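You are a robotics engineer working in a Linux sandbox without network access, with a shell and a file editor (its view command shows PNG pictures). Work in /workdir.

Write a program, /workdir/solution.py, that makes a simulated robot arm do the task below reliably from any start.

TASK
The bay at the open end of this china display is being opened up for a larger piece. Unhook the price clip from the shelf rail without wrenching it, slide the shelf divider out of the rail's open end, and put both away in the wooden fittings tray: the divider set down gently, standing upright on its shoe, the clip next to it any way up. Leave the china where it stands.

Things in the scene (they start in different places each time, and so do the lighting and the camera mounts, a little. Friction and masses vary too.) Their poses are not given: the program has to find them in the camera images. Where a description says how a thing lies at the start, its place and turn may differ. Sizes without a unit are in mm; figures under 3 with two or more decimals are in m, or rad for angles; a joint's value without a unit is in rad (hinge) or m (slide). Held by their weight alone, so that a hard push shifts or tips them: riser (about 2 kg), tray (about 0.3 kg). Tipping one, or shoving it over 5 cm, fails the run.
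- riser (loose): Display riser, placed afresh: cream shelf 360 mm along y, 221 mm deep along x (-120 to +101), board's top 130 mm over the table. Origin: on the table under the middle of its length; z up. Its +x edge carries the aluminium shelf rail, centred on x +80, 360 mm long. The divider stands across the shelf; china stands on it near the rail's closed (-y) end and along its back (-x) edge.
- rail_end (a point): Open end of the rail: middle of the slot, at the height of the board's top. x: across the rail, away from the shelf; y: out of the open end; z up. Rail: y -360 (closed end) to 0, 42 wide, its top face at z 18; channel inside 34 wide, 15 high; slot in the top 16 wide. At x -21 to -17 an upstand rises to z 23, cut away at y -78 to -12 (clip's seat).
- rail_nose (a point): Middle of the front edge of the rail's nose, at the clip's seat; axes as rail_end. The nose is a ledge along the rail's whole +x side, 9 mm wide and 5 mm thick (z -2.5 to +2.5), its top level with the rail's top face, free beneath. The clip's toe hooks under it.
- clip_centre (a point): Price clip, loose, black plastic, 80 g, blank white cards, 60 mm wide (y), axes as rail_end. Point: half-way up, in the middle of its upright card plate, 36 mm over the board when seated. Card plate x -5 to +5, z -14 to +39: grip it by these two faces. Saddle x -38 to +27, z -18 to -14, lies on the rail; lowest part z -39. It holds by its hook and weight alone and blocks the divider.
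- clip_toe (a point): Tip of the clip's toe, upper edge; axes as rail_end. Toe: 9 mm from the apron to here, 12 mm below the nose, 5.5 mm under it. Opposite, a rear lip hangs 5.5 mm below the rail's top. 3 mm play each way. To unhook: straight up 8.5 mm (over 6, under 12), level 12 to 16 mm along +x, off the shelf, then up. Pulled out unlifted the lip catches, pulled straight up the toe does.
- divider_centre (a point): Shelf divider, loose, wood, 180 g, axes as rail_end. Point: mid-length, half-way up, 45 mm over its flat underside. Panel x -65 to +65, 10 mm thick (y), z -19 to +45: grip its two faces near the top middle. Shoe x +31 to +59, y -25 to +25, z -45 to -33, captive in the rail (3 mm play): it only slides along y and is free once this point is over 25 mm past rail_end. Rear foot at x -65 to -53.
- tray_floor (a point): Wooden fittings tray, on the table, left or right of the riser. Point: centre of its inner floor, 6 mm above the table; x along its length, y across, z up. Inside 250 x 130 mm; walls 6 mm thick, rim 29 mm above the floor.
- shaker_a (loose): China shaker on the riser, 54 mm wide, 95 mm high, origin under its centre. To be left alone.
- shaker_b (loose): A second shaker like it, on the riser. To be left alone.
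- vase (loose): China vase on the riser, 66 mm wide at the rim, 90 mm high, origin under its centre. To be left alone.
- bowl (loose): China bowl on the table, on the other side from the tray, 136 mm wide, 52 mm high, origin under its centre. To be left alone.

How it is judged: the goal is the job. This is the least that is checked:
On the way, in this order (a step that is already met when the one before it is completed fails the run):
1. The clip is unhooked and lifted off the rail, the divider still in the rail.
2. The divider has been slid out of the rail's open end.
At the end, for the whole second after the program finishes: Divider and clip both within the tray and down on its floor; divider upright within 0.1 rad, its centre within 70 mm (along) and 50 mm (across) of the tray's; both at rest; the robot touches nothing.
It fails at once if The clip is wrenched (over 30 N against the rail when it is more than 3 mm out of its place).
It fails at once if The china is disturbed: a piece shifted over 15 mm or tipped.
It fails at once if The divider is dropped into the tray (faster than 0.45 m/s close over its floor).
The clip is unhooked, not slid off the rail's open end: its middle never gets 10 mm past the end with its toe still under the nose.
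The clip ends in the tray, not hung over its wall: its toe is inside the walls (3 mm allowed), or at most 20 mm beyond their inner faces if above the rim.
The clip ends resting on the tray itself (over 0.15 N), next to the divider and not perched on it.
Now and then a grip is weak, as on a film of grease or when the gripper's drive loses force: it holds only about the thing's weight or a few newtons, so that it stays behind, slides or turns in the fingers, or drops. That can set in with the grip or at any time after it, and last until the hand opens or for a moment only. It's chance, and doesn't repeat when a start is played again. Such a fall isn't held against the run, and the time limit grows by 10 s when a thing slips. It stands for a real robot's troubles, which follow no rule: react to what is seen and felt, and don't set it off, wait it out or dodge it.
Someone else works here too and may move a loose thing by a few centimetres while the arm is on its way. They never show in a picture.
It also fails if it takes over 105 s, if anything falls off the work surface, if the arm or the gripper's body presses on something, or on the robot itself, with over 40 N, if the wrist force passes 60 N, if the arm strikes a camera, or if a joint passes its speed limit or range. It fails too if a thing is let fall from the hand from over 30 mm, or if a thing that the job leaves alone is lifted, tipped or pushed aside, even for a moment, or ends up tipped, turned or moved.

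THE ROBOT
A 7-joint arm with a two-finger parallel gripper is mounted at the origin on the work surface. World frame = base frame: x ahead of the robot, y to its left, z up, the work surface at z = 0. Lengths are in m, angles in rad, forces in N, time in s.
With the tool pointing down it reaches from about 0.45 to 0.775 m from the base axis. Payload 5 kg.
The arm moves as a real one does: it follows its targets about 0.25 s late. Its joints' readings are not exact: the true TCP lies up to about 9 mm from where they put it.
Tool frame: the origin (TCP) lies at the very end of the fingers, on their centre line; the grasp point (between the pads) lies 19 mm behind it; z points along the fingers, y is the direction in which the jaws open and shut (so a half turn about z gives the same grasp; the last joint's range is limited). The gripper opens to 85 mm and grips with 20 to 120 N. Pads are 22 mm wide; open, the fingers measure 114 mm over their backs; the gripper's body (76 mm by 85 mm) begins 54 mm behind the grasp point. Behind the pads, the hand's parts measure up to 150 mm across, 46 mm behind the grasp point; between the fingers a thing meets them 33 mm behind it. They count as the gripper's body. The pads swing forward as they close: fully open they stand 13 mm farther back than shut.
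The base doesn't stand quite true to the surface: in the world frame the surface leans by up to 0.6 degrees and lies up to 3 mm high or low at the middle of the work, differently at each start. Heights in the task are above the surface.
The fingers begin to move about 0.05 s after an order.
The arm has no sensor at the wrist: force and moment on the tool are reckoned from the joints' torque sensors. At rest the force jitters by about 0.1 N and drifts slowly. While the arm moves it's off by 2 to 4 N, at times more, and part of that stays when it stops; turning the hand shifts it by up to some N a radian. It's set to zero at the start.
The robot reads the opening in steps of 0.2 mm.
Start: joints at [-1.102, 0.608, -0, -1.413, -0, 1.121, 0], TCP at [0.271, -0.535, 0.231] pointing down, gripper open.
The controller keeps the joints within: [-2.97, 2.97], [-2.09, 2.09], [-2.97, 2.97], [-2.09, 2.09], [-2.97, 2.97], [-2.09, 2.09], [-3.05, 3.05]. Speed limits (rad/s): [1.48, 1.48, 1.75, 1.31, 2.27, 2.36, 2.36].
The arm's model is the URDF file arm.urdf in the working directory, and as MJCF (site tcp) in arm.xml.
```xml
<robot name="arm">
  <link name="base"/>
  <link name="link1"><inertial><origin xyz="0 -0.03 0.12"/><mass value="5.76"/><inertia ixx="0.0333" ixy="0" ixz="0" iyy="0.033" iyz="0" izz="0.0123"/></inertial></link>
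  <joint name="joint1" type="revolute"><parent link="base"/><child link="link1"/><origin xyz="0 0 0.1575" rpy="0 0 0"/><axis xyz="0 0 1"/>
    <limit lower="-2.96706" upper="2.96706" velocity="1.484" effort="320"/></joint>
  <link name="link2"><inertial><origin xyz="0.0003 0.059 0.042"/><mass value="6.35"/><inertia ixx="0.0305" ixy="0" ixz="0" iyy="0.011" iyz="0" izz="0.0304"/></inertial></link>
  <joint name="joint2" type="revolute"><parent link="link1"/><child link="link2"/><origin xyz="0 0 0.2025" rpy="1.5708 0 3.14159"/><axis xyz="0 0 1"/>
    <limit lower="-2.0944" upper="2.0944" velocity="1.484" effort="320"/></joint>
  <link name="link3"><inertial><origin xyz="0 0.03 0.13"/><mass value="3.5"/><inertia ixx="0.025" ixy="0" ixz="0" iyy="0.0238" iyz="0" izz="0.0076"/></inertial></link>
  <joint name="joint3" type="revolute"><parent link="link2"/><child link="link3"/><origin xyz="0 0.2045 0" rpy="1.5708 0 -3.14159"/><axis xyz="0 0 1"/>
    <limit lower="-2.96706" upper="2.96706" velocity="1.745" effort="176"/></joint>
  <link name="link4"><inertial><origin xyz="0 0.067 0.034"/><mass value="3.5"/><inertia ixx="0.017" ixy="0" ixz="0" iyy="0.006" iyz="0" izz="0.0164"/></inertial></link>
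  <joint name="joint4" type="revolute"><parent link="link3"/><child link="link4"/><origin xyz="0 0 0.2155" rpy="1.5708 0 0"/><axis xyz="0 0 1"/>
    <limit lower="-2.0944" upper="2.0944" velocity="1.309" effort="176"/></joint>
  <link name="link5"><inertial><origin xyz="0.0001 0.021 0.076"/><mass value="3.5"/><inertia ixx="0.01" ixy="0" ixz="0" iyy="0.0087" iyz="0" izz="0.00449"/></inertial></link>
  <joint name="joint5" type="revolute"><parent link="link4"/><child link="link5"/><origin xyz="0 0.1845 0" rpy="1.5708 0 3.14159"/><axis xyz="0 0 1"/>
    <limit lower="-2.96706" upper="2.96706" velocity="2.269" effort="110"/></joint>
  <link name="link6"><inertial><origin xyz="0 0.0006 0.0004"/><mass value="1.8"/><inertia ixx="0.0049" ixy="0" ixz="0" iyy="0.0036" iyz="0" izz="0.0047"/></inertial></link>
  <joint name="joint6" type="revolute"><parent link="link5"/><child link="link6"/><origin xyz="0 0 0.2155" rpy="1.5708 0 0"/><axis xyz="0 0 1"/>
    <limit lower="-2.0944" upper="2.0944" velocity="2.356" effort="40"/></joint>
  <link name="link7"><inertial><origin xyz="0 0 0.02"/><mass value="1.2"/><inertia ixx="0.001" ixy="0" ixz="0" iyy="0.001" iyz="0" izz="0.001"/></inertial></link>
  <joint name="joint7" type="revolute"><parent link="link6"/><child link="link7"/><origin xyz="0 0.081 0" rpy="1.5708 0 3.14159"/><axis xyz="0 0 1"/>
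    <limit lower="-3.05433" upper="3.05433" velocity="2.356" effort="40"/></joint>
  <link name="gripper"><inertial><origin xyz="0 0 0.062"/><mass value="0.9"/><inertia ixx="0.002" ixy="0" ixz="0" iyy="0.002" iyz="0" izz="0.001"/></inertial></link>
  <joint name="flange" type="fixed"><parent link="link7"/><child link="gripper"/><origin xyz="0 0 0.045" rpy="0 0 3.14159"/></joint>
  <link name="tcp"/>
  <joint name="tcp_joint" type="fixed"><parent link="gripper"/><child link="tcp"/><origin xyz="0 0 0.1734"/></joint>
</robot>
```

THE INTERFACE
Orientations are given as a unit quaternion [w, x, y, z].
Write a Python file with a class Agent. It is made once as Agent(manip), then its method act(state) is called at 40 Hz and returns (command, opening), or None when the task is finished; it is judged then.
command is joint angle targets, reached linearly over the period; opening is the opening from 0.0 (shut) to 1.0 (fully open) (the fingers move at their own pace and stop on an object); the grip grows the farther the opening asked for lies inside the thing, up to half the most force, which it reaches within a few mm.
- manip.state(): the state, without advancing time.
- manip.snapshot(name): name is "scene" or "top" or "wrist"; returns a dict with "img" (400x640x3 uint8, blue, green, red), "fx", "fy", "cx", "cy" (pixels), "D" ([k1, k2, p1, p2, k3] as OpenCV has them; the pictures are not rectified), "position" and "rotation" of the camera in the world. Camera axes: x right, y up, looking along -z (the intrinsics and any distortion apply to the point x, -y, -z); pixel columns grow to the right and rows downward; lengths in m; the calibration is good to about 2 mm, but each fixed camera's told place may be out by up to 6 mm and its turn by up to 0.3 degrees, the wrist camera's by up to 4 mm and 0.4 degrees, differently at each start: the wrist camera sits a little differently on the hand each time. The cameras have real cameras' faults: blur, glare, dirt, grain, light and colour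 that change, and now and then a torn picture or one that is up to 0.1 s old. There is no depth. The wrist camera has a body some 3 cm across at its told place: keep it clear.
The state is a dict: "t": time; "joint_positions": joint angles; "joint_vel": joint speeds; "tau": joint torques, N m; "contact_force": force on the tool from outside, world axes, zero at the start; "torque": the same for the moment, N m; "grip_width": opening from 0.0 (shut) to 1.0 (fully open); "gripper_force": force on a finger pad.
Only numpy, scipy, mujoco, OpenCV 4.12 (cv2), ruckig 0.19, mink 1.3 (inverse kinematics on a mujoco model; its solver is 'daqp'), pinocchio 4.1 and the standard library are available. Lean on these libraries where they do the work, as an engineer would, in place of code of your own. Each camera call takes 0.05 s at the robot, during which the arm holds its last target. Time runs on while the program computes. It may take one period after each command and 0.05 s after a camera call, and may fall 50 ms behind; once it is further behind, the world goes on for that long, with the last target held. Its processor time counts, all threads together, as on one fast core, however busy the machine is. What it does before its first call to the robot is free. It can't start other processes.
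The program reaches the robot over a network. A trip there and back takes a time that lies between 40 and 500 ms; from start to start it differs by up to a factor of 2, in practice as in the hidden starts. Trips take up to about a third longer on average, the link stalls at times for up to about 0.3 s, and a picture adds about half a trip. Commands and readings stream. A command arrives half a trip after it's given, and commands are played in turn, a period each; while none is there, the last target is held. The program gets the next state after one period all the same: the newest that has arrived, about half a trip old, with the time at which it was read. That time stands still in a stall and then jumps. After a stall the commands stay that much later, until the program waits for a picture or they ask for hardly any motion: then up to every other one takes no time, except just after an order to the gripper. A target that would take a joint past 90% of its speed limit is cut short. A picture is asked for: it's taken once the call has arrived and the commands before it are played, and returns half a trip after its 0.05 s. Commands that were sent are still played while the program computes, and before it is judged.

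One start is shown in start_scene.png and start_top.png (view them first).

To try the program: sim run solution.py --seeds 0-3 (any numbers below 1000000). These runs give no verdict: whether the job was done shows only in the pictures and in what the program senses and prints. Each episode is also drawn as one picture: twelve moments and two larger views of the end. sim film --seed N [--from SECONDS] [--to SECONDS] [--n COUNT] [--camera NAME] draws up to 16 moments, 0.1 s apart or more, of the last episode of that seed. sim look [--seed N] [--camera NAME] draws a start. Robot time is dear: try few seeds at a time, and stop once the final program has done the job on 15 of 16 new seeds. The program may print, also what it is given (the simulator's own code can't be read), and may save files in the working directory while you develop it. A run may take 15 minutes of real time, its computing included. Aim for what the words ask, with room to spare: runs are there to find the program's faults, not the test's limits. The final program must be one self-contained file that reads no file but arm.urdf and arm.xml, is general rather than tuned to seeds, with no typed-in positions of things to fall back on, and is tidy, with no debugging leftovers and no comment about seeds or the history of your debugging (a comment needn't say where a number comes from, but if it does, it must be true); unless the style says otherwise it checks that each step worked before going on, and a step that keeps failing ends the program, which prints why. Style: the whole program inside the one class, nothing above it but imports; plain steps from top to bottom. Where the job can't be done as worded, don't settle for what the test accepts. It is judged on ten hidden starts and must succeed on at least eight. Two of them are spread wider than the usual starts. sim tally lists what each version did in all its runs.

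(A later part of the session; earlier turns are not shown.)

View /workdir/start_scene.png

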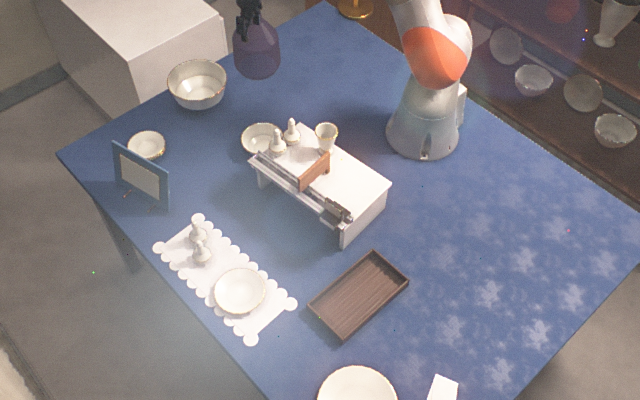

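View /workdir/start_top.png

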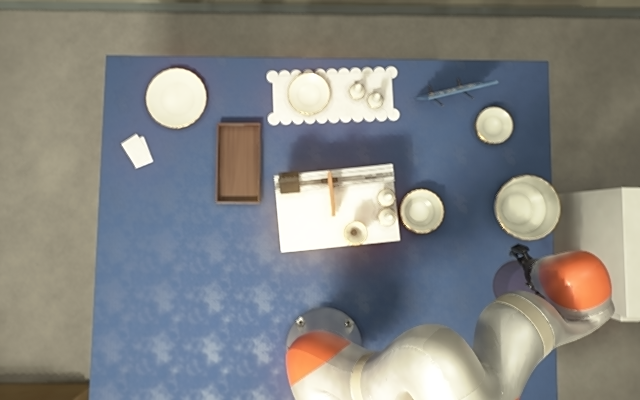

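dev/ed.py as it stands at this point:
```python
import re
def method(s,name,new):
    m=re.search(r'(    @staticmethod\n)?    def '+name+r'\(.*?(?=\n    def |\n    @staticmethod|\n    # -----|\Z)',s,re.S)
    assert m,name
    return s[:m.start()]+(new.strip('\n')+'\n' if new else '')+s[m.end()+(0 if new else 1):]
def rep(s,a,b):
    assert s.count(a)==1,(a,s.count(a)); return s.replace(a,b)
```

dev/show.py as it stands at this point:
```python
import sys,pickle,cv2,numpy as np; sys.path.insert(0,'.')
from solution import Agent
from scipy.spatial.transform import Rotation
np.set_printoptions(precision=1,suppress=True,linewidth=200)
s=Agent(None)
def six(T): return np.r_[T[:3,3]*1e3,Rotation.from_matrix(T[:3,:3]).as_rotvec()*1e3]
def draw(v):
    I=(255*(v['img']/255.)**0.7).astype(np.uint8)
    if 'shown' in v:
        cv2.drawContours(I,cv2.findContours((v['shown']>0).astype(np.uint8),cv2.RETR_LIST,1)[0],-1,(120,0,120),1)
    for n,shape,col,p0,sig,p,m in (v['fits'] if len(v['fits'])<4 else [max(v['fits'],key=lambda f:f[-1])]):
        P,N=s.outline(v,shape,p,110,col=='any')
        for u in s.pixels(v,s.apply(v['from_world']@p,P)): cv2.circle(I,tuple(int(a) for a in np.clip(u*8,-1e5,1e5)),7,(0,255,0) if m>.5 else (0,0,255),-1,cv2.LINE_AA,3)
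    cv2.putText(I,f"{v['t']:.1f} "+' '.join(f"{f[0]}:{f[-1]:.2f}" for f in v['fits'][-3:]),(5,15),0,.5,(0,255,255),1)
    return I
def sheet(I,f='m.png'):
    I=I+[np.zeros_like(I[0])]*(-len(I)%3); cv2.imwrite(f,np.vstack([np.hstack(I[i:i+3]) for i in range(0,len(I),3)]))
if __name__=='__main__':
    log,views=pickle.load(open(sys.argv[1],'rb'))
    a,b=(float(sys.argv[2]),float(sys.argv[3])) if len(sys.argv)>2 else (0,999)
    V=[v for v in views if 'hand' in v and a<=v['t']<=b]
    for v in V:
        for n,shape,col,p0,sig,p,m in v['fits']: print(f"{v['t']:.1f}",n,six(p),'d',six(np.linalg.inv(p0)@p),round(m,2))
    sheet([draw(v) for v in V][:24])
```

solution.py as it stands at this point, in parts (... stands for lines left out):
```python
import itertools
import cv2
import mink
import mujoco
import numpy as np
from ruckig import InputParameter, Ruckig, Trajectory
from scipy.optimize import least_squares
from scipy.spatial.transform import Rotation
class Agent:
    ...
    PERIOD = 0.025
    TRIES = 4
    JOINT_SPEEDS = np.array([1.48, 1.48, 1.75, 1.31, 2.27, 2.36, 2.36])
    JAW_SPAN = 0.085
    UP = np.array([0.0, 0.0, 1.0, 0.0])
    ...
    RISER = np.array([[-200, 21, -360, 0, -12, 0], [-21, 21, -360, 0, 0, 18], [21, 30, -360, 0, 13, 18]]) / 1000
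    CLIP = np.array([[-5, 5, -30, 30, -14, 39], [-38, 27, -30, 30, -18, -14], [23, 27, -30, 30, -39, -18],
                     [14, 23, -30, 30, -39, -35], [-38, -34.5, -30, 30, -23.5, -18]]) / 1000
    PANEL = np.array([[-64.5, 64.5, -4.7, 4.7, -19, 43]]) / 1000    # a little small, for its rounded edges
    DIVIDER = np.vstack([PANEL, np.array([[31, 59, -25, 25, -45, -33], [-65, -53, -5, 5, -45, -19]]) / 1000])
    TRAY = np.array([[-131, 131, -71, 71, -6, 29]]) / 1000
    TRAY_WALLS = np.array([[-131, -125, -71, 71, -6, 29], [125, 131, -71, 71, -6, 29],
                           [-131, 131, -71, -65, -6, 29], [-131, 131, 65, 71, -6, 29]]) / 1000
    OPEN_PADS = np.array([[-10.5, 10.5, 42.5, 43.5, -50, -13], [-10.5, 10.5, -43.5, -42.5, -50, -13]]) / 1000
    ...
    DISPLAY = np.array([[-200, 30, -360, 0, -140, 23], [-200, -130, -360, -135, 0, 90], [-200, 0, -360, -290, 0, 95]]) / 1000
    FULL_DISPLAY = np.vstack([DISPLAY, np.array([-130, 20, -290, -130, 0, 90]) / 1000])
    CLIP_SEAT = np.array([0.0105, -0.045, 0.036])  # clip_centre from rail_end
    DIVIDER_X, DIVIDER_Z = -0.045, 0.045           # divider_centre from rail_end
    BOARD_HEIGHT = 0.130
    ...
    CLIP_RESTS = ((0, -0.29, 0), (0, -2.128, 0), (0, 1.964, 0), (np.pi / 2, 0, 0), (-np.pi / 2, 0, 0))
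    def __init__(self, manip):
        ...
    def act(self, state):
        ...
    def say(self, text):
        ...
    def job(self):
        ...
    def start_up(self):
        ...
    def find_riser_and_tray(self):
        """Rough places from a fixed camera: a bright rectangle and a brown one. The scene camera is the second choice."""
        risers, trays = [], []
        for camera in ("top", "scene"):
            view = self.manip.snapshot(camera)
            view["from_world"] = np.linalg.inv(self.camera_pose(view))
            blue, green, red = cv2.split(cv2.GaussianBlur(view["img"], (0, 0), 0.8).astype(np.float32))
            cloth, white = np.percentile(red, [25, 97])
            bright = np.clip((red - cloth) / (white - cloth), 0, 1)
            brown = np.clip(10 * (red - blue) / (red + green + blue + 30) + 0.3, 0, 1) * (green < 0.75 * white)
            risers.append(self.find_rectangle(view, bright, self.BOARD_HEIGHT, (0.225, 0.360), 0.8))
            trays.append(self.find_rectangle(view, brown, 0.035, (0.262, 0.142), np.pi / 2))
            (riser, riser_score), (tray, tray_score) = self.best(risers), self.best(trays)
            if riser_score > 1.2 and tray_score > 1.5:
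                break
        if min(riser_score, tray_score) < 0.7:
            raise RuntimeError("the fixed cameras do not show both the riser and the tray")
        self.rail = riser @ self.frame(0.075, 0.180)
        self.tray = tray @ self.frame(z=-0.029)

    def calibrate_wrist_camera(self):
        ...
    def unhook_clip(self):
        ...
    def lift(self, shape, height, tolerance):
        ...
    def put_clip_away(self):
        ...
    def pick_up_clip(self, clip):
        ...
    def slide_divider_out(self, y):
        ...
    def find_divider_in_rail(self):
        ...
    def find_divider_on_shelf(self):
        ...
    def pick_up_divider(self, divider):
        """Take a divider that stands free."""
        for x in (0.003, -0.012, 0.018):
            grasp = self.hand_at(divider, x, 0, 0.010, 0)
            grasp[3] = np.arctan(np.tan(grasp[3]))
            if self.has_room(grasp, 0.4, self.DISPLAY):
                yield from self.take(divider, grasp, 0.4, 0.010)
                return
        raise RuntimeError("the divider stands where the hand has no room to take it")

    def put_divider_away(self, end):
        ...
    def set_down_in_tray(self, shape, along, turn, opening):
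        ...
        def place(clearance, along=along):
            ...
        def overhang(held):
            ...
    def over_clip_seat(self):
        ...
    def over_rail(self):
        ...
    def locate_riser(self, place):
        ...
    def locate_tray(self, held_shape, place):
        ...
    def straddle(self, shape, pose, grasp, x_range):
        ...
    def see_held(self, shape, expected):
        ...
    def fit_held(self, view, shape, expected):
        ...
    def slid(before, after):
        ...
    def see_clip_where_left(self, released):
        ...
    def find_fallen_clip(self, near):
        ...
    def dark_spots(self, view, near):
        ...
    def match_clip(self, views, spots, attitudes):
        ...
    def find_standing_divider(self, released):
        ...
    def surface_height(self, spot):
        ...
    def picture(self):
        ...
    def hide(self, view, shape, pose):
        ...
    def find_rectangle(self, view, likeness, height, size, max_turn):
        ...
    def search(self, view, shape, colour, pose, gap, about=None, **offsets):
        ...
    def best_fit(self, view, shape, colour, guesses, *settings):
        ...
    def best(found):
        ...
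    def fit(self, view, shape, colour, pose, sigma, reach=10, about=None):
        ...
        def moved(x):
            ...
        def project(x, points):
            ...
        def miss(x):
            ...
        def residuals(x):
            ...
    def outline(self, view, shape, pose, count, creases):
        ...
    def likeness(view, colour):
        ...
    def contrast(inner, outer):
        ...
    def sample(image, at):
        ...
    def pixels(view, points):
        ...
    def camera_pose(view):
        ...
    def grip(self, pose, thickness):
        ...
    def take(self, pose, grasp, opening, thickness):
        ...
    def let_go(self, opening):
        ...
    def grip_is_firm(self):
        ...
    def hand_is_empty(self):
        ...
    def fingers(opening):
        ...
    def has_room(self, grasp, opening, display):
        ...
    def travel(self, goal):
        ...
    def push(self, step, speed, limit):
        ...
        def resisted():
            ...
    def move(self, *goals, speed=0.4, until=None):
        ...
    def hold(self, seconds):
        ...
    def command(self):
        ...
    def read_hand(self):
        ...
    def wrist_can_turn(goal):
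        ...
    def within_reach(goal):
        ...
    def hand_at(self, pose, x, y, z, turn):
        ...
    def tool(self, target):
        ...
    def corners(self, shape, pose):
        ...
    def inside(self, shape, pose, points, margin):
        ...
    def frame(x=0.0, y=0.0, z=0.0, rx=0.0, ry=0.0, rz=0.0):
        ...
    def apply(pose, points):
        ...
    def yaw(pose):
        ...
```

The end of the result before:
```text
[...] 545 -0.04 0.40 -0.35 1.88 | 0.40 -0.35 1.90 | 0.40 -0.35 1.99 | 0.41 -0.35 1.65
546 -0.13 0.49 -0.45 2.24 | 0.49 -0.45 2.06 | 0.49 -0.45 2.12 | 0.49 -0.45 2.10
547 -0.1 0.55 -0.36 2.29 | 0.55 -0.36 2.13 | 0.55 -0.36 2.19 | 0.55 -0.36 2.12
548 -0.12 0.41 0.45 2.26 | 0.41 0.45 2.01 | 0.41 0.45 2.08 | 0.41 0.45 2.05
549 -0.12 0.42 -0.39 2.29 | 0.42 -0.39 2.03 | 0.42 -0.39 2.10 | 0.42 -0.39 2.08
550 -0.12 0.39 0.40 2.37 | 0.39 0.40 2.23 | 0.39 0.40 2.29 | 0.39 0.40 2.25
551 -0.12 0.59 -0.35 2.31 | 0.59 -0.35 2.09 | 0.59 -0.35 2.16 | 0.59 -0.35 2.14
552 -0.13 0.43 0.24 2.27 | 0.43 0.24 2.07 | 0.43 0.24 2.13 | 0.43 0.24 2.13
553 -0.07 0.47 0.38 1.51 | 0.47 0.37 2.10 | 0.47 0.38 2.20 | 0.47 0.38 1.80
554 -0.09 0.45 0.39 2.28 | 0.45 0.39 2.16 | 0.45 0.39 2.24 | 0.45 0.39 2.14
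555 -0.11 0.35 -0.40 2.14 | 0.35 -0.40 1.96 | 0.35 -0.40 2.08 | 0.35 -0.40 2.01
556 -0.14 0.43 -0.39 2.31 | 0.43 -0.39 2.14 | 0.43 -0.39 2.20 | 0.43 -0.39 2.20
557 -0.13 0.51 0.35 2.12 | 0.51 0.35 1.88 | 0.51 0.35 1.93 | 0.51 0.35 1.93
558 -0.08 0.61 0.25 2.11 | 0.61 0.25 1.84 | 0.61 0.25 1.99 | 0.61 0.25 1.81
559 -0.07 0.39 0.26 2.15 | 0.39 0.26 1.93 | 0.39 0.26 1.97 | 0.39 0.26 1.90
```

```bash
cd /workdir; python3 - <<'E'
import sys; sys.path.insert(0,'dev')
from ed import *
s=open('solution.py').read()
s=rep(s,'''            brown = np.clip(10 * (red - blue) / (red + green + blue + 30) + 0.3, 0, 1) * (green < 0.75 * white)
''','''            blueness = (blue - red) / (red + green + blue + 30)
            brown = np.clip(0.8 - 2 * blueness / max(np.percentile(blueness, 75), 0.03), 0, 1) * (green < 0.88 * white)
''')
s=rep(s,'a bright rectangle and a brown one. The scene camera is the second choice."""','a bright rectangle and a brown one on the blue cloth."""')
open('solution.py','w').write(s)
E
cat > dev/c2.py <<'E'
import sys,pickle,glob,numpy as np; sys.path.insert(0,'.')
from solution import Agent
n=0
for f in sorted(glob.glob('data/*.pkl')):
    try:
        d=pickle.load(open(f,'rb'))
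    except Exception: continue
    def walk(o):
        if isinstance(o,dict):
            if 'img' in o: yield o
            else:
                for k,v in o.items():
                    for w in walk(v): w.setdefault('name',k); yield w
        elif isinstance(o,(list,tuple)) and len(o)<300:
            for v in o: yield from walk(v)
    V=list(walk(d)); names={v.get('name'):v for v in V[::-1]}
    if 'scene' in names and 'top' in names:
        for c in ('top','scene'):
            s=Agent(None)
            class M: snapshot=staticmethod(lambda n: dict(names[c]))
            s.manip=M; sc=[]; fr=s.find_rectangle
            s.find_rectangle=lambda *a: (sc.append(fr(*a)),sc[-1])[1]
            s.find_riser_and_tray(); print(f,c,s.rail[:2,3].round(3),s.tray[:2,3].round(3),[round(float(x[1]),2) for x in sc[:2]])
E
python3 dev/c2.py; cat solution.py dev/shim.py > dev/run.py; sim run dev/run.py --seeds 103,528,534
```

```text
data/p0_1799217029.pkl top [0.571 0.219] [ 0.531 -0.268] [1.67, 2.37]
data/p0_1799217029.pkl scene [0.577 0.215] [ 0.547 -0.276] [1.21, 1.71]
data/p0_1799217031.pkl top [0.648 0.116] [ 0.463 -0.351] [1.48, 2.17]
data/p0_1799217031.pkl scene [0.65  0.163] [ 0.383 -0.306] [1.27, 1.58]
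data/p1_1799217239.pkl top [0.571 0.219] [ 0.531 -0.268] [1.67, 2.37]
data/p1_1799217239.pkl scene [0.577 0.215] [ 0.546 -0.269] [1.2, 1.72]
seed 103: ran (39.02 s, 3.74 s of it while the program computed)
  peaks (forces smoothed over 0.04 s; joint_speed as a share of its limit): {'wrist_N': 19.32, 'joint_speed': 0.75}; upsets: ['tray was moved 18 mm at 17.6 s']
  printed:
     15.4 clip unhooked   [ -0.4 -0.5]
     29.5 clip in the tray   [ rel z4.4 g7 Fmax20]
     36.5 the divider stands loose on the shelf, so it cannot be slid out of the rail; taking it from there   []
     36.5 stopped, because the divider stands where the hand has no room to take it   []
    file data/r_1799222078_4098.pkl trip 0.14
seed 528: ran (65.84 s, 4.46 s of it while the program computed)
  peaks (forces smoothed over 0.04 s; joint_speed as a share of its limit): {'wrist_N': 20.38, 'joint_speed': 0.66}
  printed:
     15.5 clip unhooked   [ -0.1 -0.6]
     29.2 clip in the tray   [ rel z7.5 g7 Fmax21]
     41.6 the divider did not come up with the hand   [ 1.5 1.3]
     48.9 divider out of the rail   [ rel z125.1 g41 Fmax-0 0.1]
     63.3 divider upright in the tray   [ rel z1.8 g7 Fmax22]
     63.3 done   []
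    file data/r_1799222128_4211.pkl trip 0.16
seed 534: ran (39.48 s, 4.27 s of it while the program computed)
  peaks (forces smoothed over 0.04 s; joint_speed as a share of its limit): {'wrist_N': 19.56, 'joint_speed': 0.57}
  printed:
     15.5 clip unhooked   [ 0.2 0.0]
     30.4 clip in the tray   [ rel z1.0 g7 Fmax22]
     37.0 the divider stands loose on the shelf, so it cannot be slid out of the rail; taking it from there   []
     37.0 stopped, because the divider stands where the hand has no room to take it   []
    file data/r_1799222075_3988.pkl trip 0.11
seed 103 drawn, picture: /workdir/pics/film_33_103.png
seed 528 drawn, picture: /workdir/pics/film_33_528.png
seed 534 drawn, picture: /workdir/pics/film_33_534.png
3 run
```

```bash
cd /workdir; python3 dev/show.py data/r_1799222078_4098.pkl 29.5 40 | tail -5; cp m.png a.png; python3 dev/show.py data/r_1799222075_3988.pkl 30.4 40 | tail -5; python3 -c "
import cv2,numpy as np
cv2.imwrite('m.png',np.vstack([cv2.imread('a.png'),cv2.imread('m.png')]))"
```

View /workdir/m.png

View /workdir/pics/film_33_534.png

```text
34.6 RISER [614.4 110.9 122.9   0.    0.   98.1] d [-5.9 -0.1 -0.   0.   0.  17.8] 0.83
34.6 RISER [614.4 110.9 122.9   0.    0.   98.1] d [-5.9 -0.1 -0.   0.   0.  17.8] 0.83
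34.6 PANEL [572.3  75.6 167.6   0.    0.   95.5] d [-0.3  1.  -0.3  0.   0.  -2.6] 0.34
36.8 DIVIDER [503.9 -70.2 169.3   0.    0.  244.9] d [-1.8  0.6  1.5  0.   0.  -3.2] 0.56
36.8 DIVIDER [  503.9   -70.3   168.     -0.     -0.  -2897.8] d [-0.1 -0.5  0.1  0.   0.   5.7] 0.75
35.3 RISER [579.9 197.8 126.1   0.    0.  128.9] d [-6.1  0.  -0.1  0.   0.  17.8] 0.84
35.3 RISER [580.  197.7 126.2   0.    0.  128.7] d [  5.9  -0.   -0.1   0.    0.  -18.4] 0.83
35.3 PANEL [537.6 159.4 171.    0.    0.  132.7] d [-2.   0.4 -0.1  0.   0.   3.8] 0.44
37.3 DIVIDER [ 487.4   55.8  169.1    0.     0.  2116.4] d [-0.4  0.7 -2.   0.   0.  -2.5] 0.88
37.3 DIVIDER [  487.4    55.9   169.8     0.      0.  -1024.7] d [-1.8 -0.6 -1.3  0.   0.   8.1] 0.71
```

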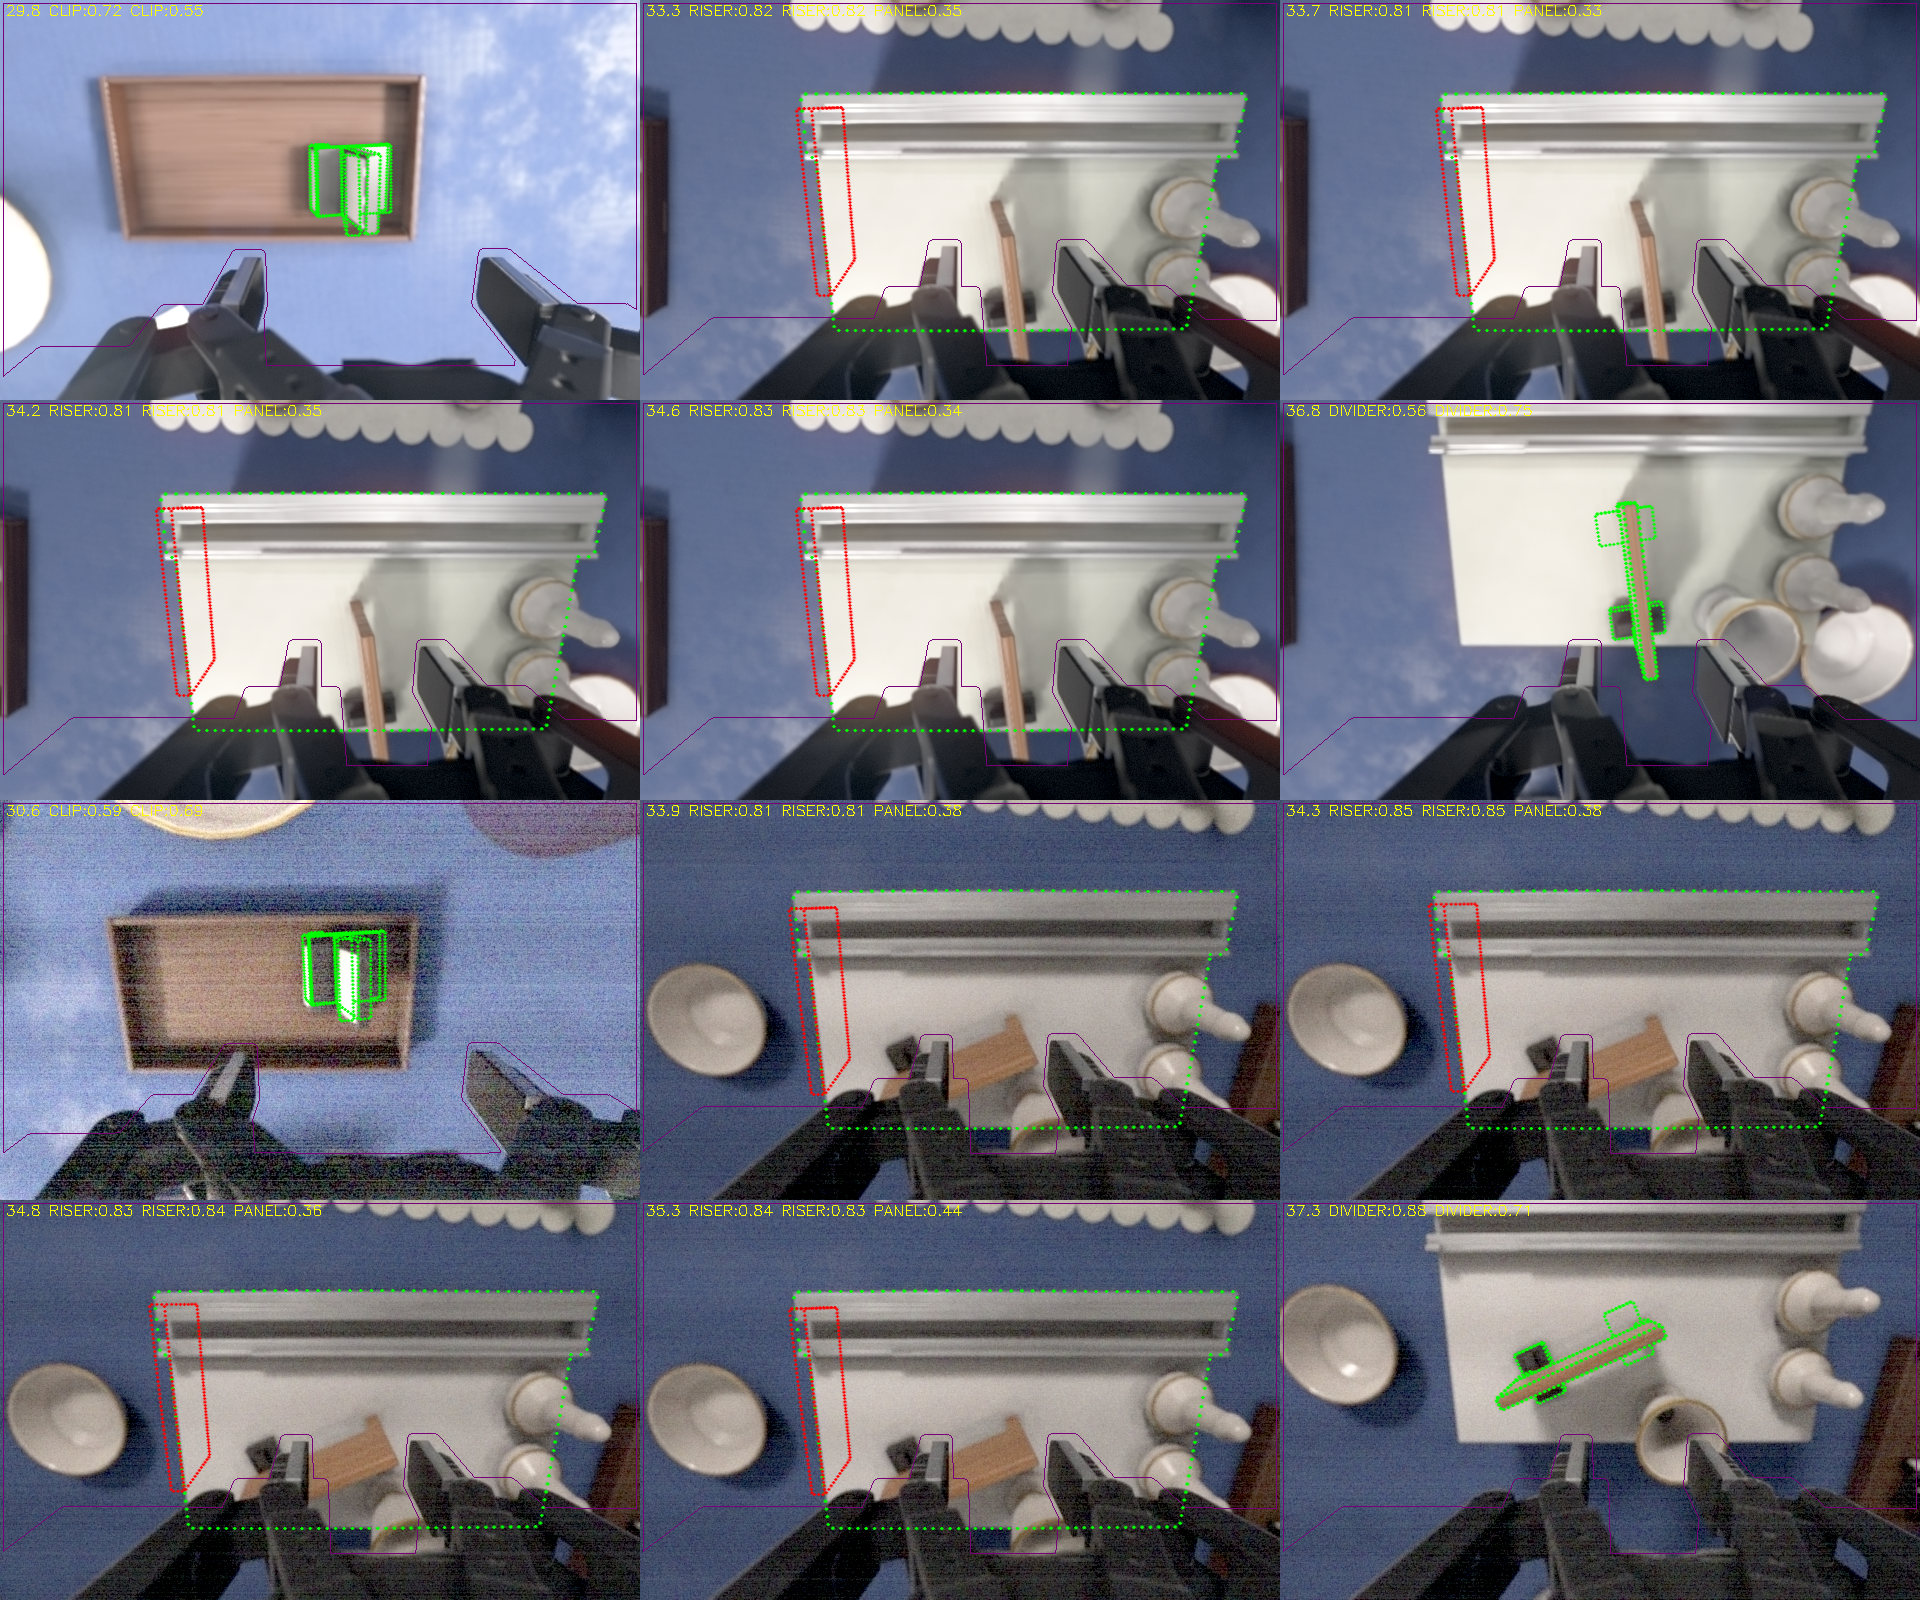

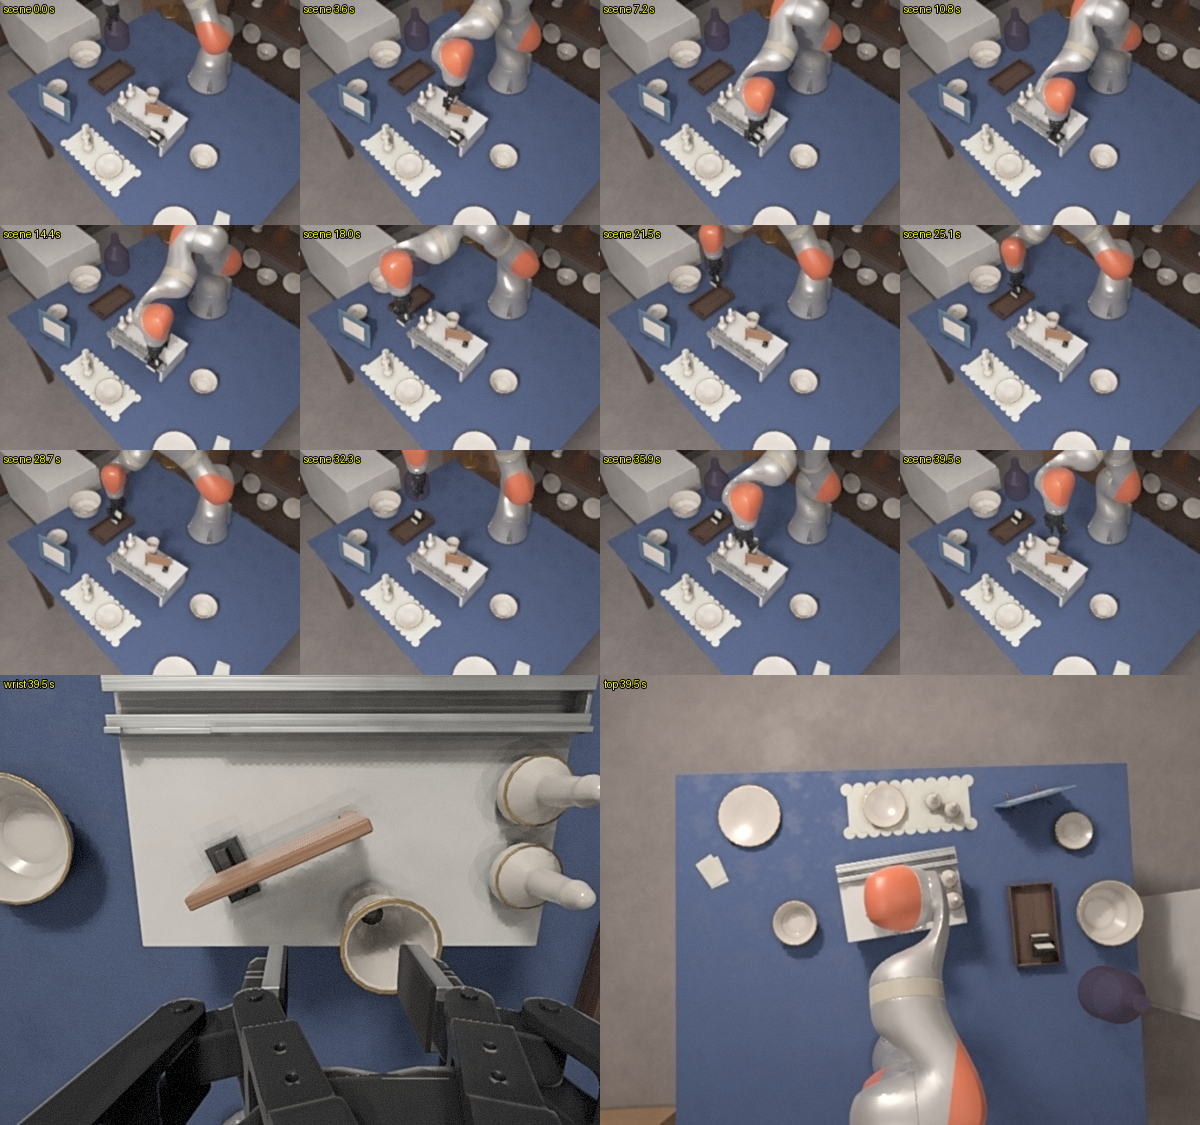

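```bash
cd /workdir; python3 - <<'E'
import sys; sys.path.insert(0,'dev')
from ed import *
s=open('solution.py').read()
s=rep(s,'for x in (0.003, -0.012, 0.018):','for x in (0.003, -0.007, 0.013, -0.017, 0.023, -0.027, 0.033):')
s=rep(s,'''        """Take a divider that stands free."""''','''        """Take a divider that stands free, as near its middle as the hand has room."""''')
s=rep(s,'''            if riser_score > 1.2 and tray_score > 1.5:
''','''            if min(riser_score, tray_score) > 1.0:
''')
open('solution.py','w').write(s)
E
cat solution.py dev/shim.py > dev/run.py; sim run dev/run.py --seeds 103,534
```

```text
seed 103: ran (56.48 s, 4.53 s of it while the program computed)
  peaks (forces smoothed over 0.04 s; joint_speed as a share of its limit): {'wrist_N': 19.21, 'joint_speed': 0.75}; upsets: ['tray was moved 18 mm at 17.7 s']
  printed:
     15.4 clip unhooked   [ -0.4 -0.4]
     29.8 clip in the tray   [ rel z4.8 g7 Fmax20]
     36.7 the divider stands loose on the shelf, so it cannot be slid out of the rail; taking it from there   []
     54.2 divider upright in the tray   [ rel z8.2 g7 Fmax4]
     54.2 done   []
    file data/r_1799222293_4098.pkl trip 0.14
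seed 534: ran (58.79 s, 4.42 s of it while the program computed)
  peaks (forces smoothed over 0.04 s; joint_speed as a share of its limit): {'wrist_N': 19.54, 'joint_speed': 0.73}
  printed:
     15.2 clip unhooked   [ 0.8 0.2]
     29.9 clip in the tray   [ rel z0.8 g7 Fmax22]
     36.7 the divider stands loose on the shelf, so it cannot be slid out of the rail; taking it from there   []
     49.4 it has slipped in the fingers   []
     56.7 divider upright in the tray   [ rel z1.5 g7 Fmax3]
     56.7 done   []
    file data/r_1799222293_3988.pkl trip 0.11
seed 103 drawn, picture: /workdir/pics/film_35_103.png
seed 534 drawn, picture: /workdir/pics/film_35_534.png
2 run
```

View /workdir/pics/film_35_103.png

View /workdir/pics/film_35_534.png

```bash
cd /workdir; sim tally | tail -4; awk 'length>120{print FILENAME": "FNR": "length}' solution.py
```

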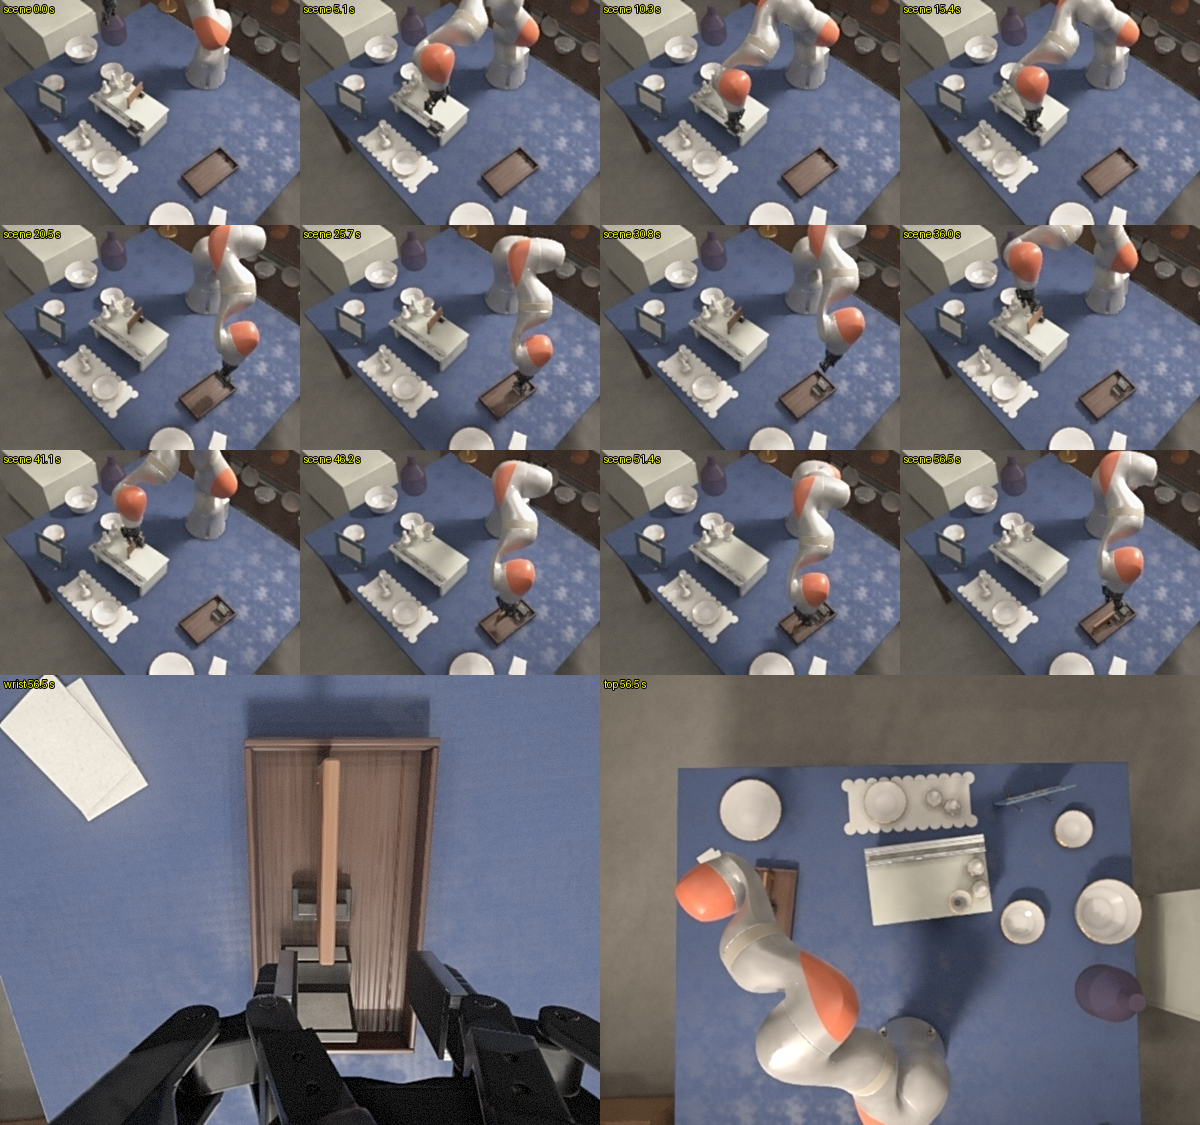

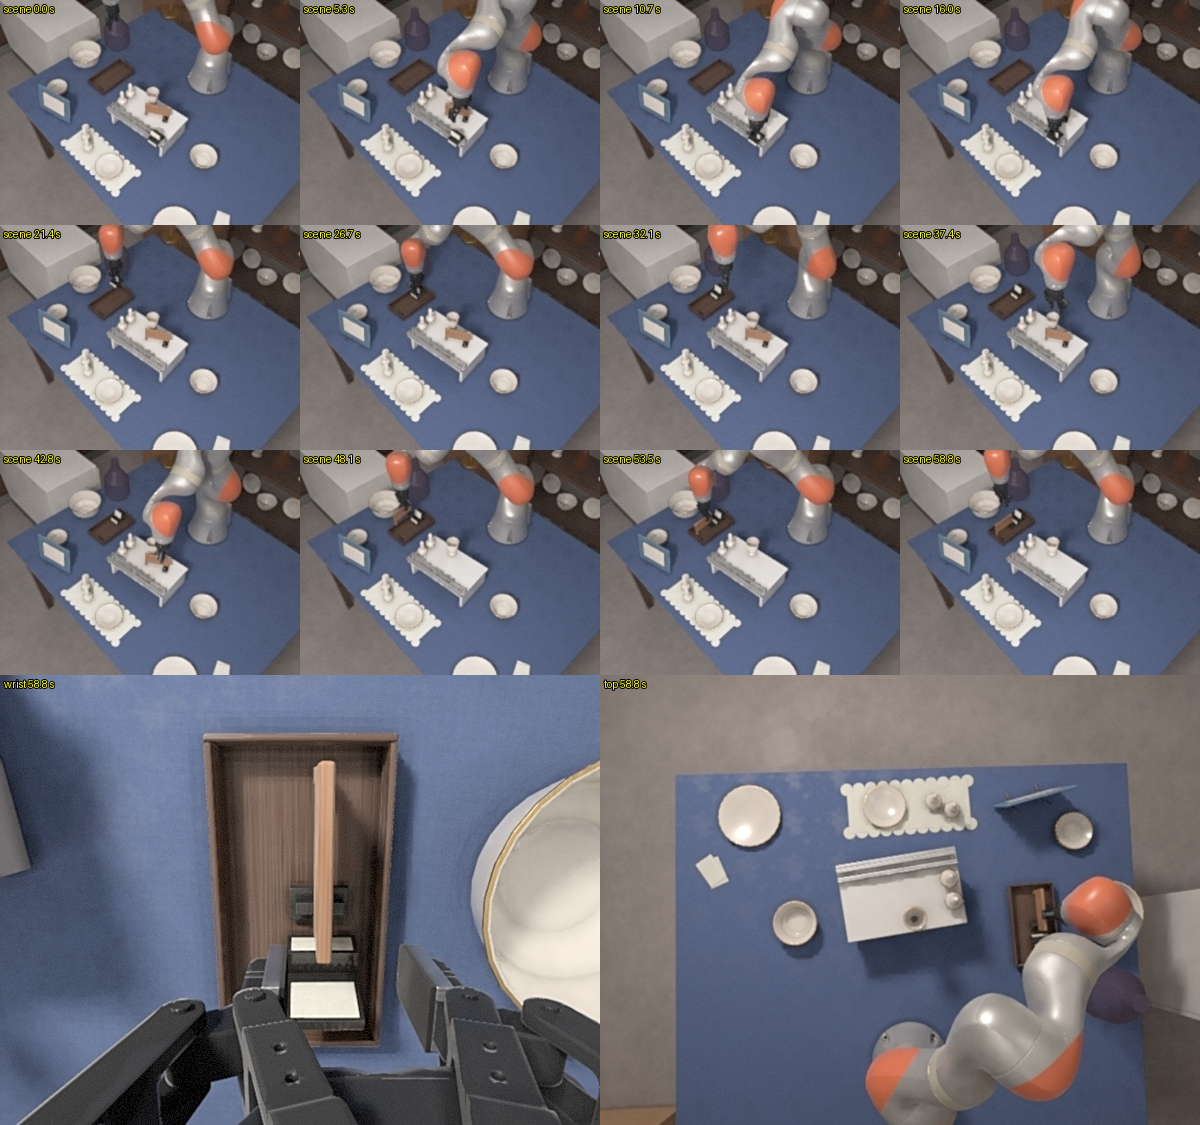

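```text
version 13, dev/run.py: 1 runs, on seeds 103; peak wrist force 19 N, highest fall 0 mm, largest shift of a thing to be left alone 0 mm
version 14, dev/run.py: 3 runs, on seeds 103,528,534; peak wrist force 20 N, highest fall 0 mm, largest shift of a thing to be left alone 0 mm
version 15, dev/run.py: 2 runs, on seeds 103,534; peak wrist force 20 N, highest fall 2 mm, largest shift of a thing to be left alone 0 mm
The program as it stands hasn't run.
solution.py: 37: 125
solution.py: 88: 121
solution.py: 130: 124
solution.py: 242: 121
solution.py: 276: 129
solution.py: 457: 122
solution.py: 464: 122
solution.py: 522: 122
solution.py: 537: 125
```

View /workdir/pics/film_19_6.png

```bash
cd /workdir; ls -lt --time-style=full-iso data pics/film_19* pics/film_20* | head -50; sim film --help; grep -l "seed 6: ran" /tmp/bash_jobs.*/*/stdout | while read f; do echo $f; grep -A3 "^seed .*ran" $f | cut -c1-260; done
```

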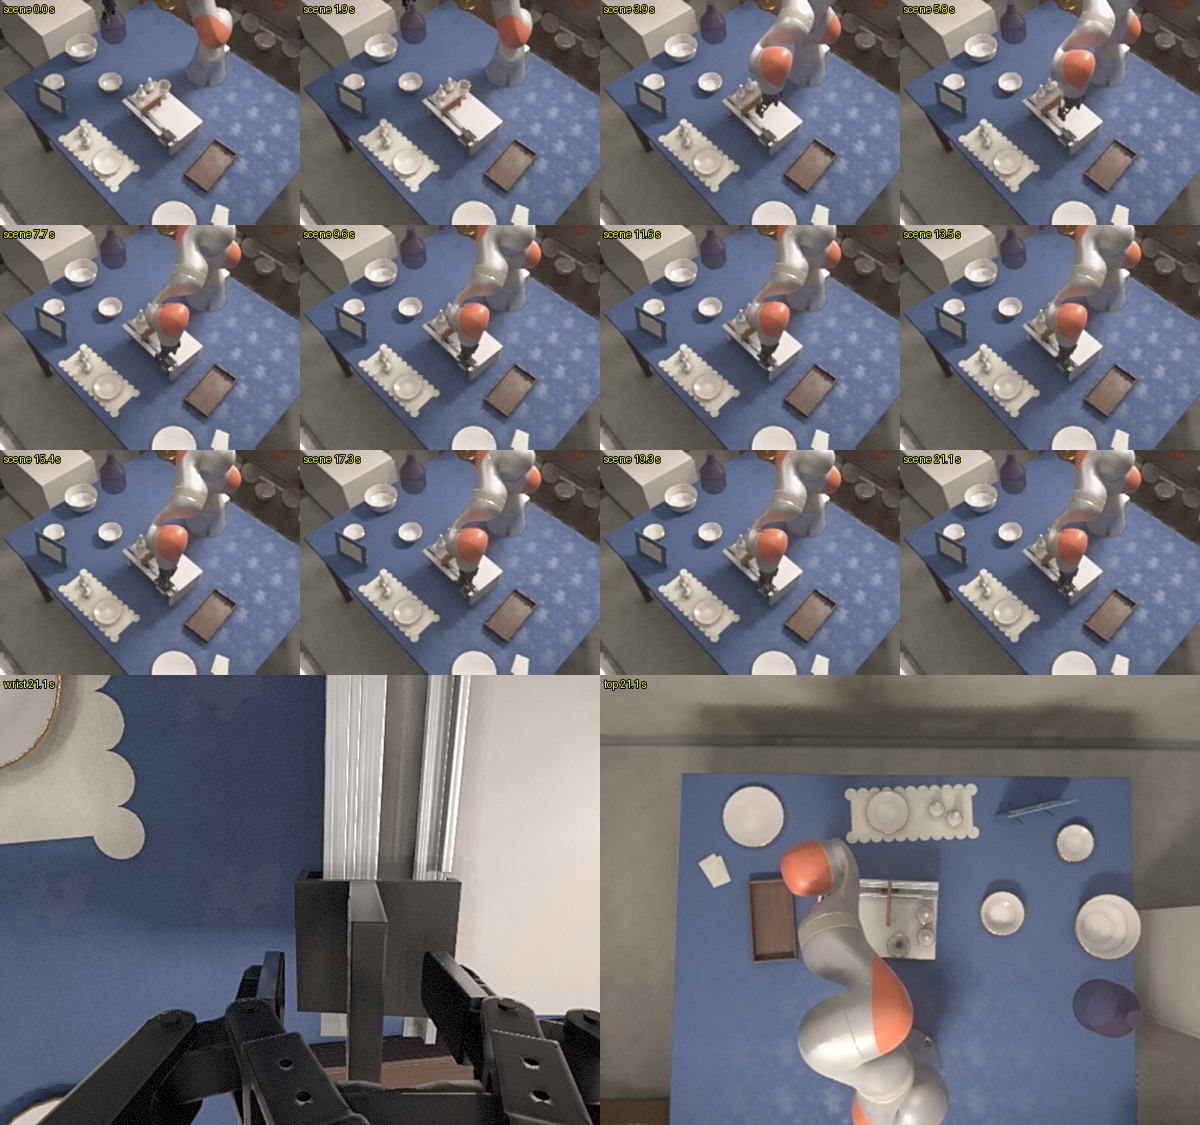

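```text
-rw-r--r-- 1 agent agent 1798601 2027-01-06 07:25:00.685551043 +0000 pics/film_20_6.png
-rw-r--r-- 1 agent agent 1848053 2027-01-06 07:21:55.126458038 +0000 pics/film_19_10.png
-rw-r--r-- 1 agent agent 1839842 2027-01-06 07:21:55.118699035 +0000 pics/film_19_9.png
-rw-r--r-- 1 agent agent 1939853 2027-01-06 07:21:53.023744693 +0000 pics/film_19_8.png
-rw-r--r-- 1 agent agent 1774519 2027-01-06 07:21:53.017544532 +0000 pics/film_19_7.png
-rw-r--r-- 1 agent agent 1666996 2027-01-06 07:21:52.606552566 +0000 pics/film_19_6.png
-rw-r--r-- 1 agent agent 1883954 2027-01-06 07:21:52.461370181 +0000 pics/film_19_5.png

data:
total 925104
-rw-r--r-- 1 agent agent 38350830 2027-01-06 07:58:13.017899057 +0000 r_1799222293_3988.pkl
-rw-r--r-- 1 agent agent 40832026 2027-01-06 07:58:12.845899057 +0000 r_1799222293_4098.pkl
-rw-r--r-- 1 agent agent 43818311 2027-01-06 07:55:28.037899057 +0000 r_1799222128_4211.pkl
-rw-r--r-- 1 agent agent 34381233 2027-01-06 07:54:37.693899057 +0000 r_1799222078_4098.pkl
-rw-r--r-- 1 agent agent 32610390 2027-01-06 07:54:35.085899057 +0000 r_1799222075_3988.pkl
-rw-r--r-- 1 agent agent 32556931 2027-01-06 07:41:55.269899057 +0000 r_1799221315_4098.pkl
-rw-r--r-- 1 agent agent 41647150 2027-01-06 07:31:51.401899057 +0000 r_1799220711_3971.pkl
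-rw-r--r-- 1 agent agent 40366967 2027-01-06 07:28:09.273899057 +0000 r_1799220489_4051.pkl
-rw-r--r-- 1 agent agent 38480248 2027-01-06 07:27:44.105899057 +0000 r_1799220464_3858.pkl
-rw-r--r-- 1 agent agent 36483393 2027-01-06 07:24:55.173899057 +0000 r_1799220295_4453.pkl
-rw-r--r-- 1 agent agent 43710017 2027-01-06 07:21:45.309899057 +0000 r_1799220105_4446.pkl
-rw-r--r-- 1 agent agent 38345629 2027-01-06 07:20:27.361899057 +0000 r_1799220027_4180.pkl
-rw-r--r-- 1 agent agent 36540898 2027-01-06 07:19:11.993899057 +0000 r_1799219952_4342.pkl
-rw-r--r-- 1 agent agent 36455814 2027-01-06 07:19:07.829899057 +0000 r_1799219948_4068.pkl
-rw-r--r-- 1 agent agent 36463566 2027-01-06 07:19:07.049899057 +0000 r_1799219947_3858.pkl
-rw-r--r-- 1 agent agent 25130759 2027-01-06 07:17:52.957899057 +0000 r_1799219873_4453.pkl
-rw-r--r-- 1 agent agent 45554644 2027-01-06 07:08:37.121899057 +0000 r_1799219317_4068.pkl
-rw-r--r-- 1 agent agent 40130209 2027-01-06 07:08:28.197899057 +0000 r_1799219308_4073.pkl
-rw-r--r-- 1 agent agent 40121457 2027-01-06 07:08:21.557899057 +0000 r_1799219301_4048.pkl
-rw-r--r-- 1 agent agent 46864882 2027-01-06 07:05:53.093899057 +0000 r_1799219153_4342.pkl
-rw-r--r-- 1 agent agent 10808085 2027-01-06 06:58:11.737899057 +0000 r_1799218692_4073.pkl
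-rw-r--r-- 1 agent agent 52841684 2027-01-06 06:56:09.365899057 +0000 r_1799218569_4051.pkl
-rw-r--r-- 1 agent agent 40001440 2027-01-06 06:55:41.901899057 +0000 r_1799218542_4101.pkl
-rw-r--r-- 1 agent agent 21386015 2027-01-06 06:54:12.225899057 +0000 r_1799218452_4048.pkl
-rw-r--r-- 1 agent agent 36795532 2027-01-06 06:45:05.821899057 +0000 r_1799217906_4144.pkl
-rw-r--r-- 1 agent agent 11966159 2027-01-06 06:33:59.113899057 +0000 p1_1799217239.pkl
-rw-r--r-- 1 agent agent  2305174 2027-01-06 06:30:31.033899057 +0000 p0_1799217031.pkl
-rw-r--r-- 1 agent agent  2305174 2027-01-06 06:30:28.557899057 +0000 p0_1799217029.pkl
usage: sim film [-h] [--seed SEED] [--from START] [--to STOP] [--n N]
                [--camera CAMERA]

options:
  -h, --help       show this help message and exit
  --seed SEED
  --from START
  --to STOP
  --n N
  --camera CAMERA
```

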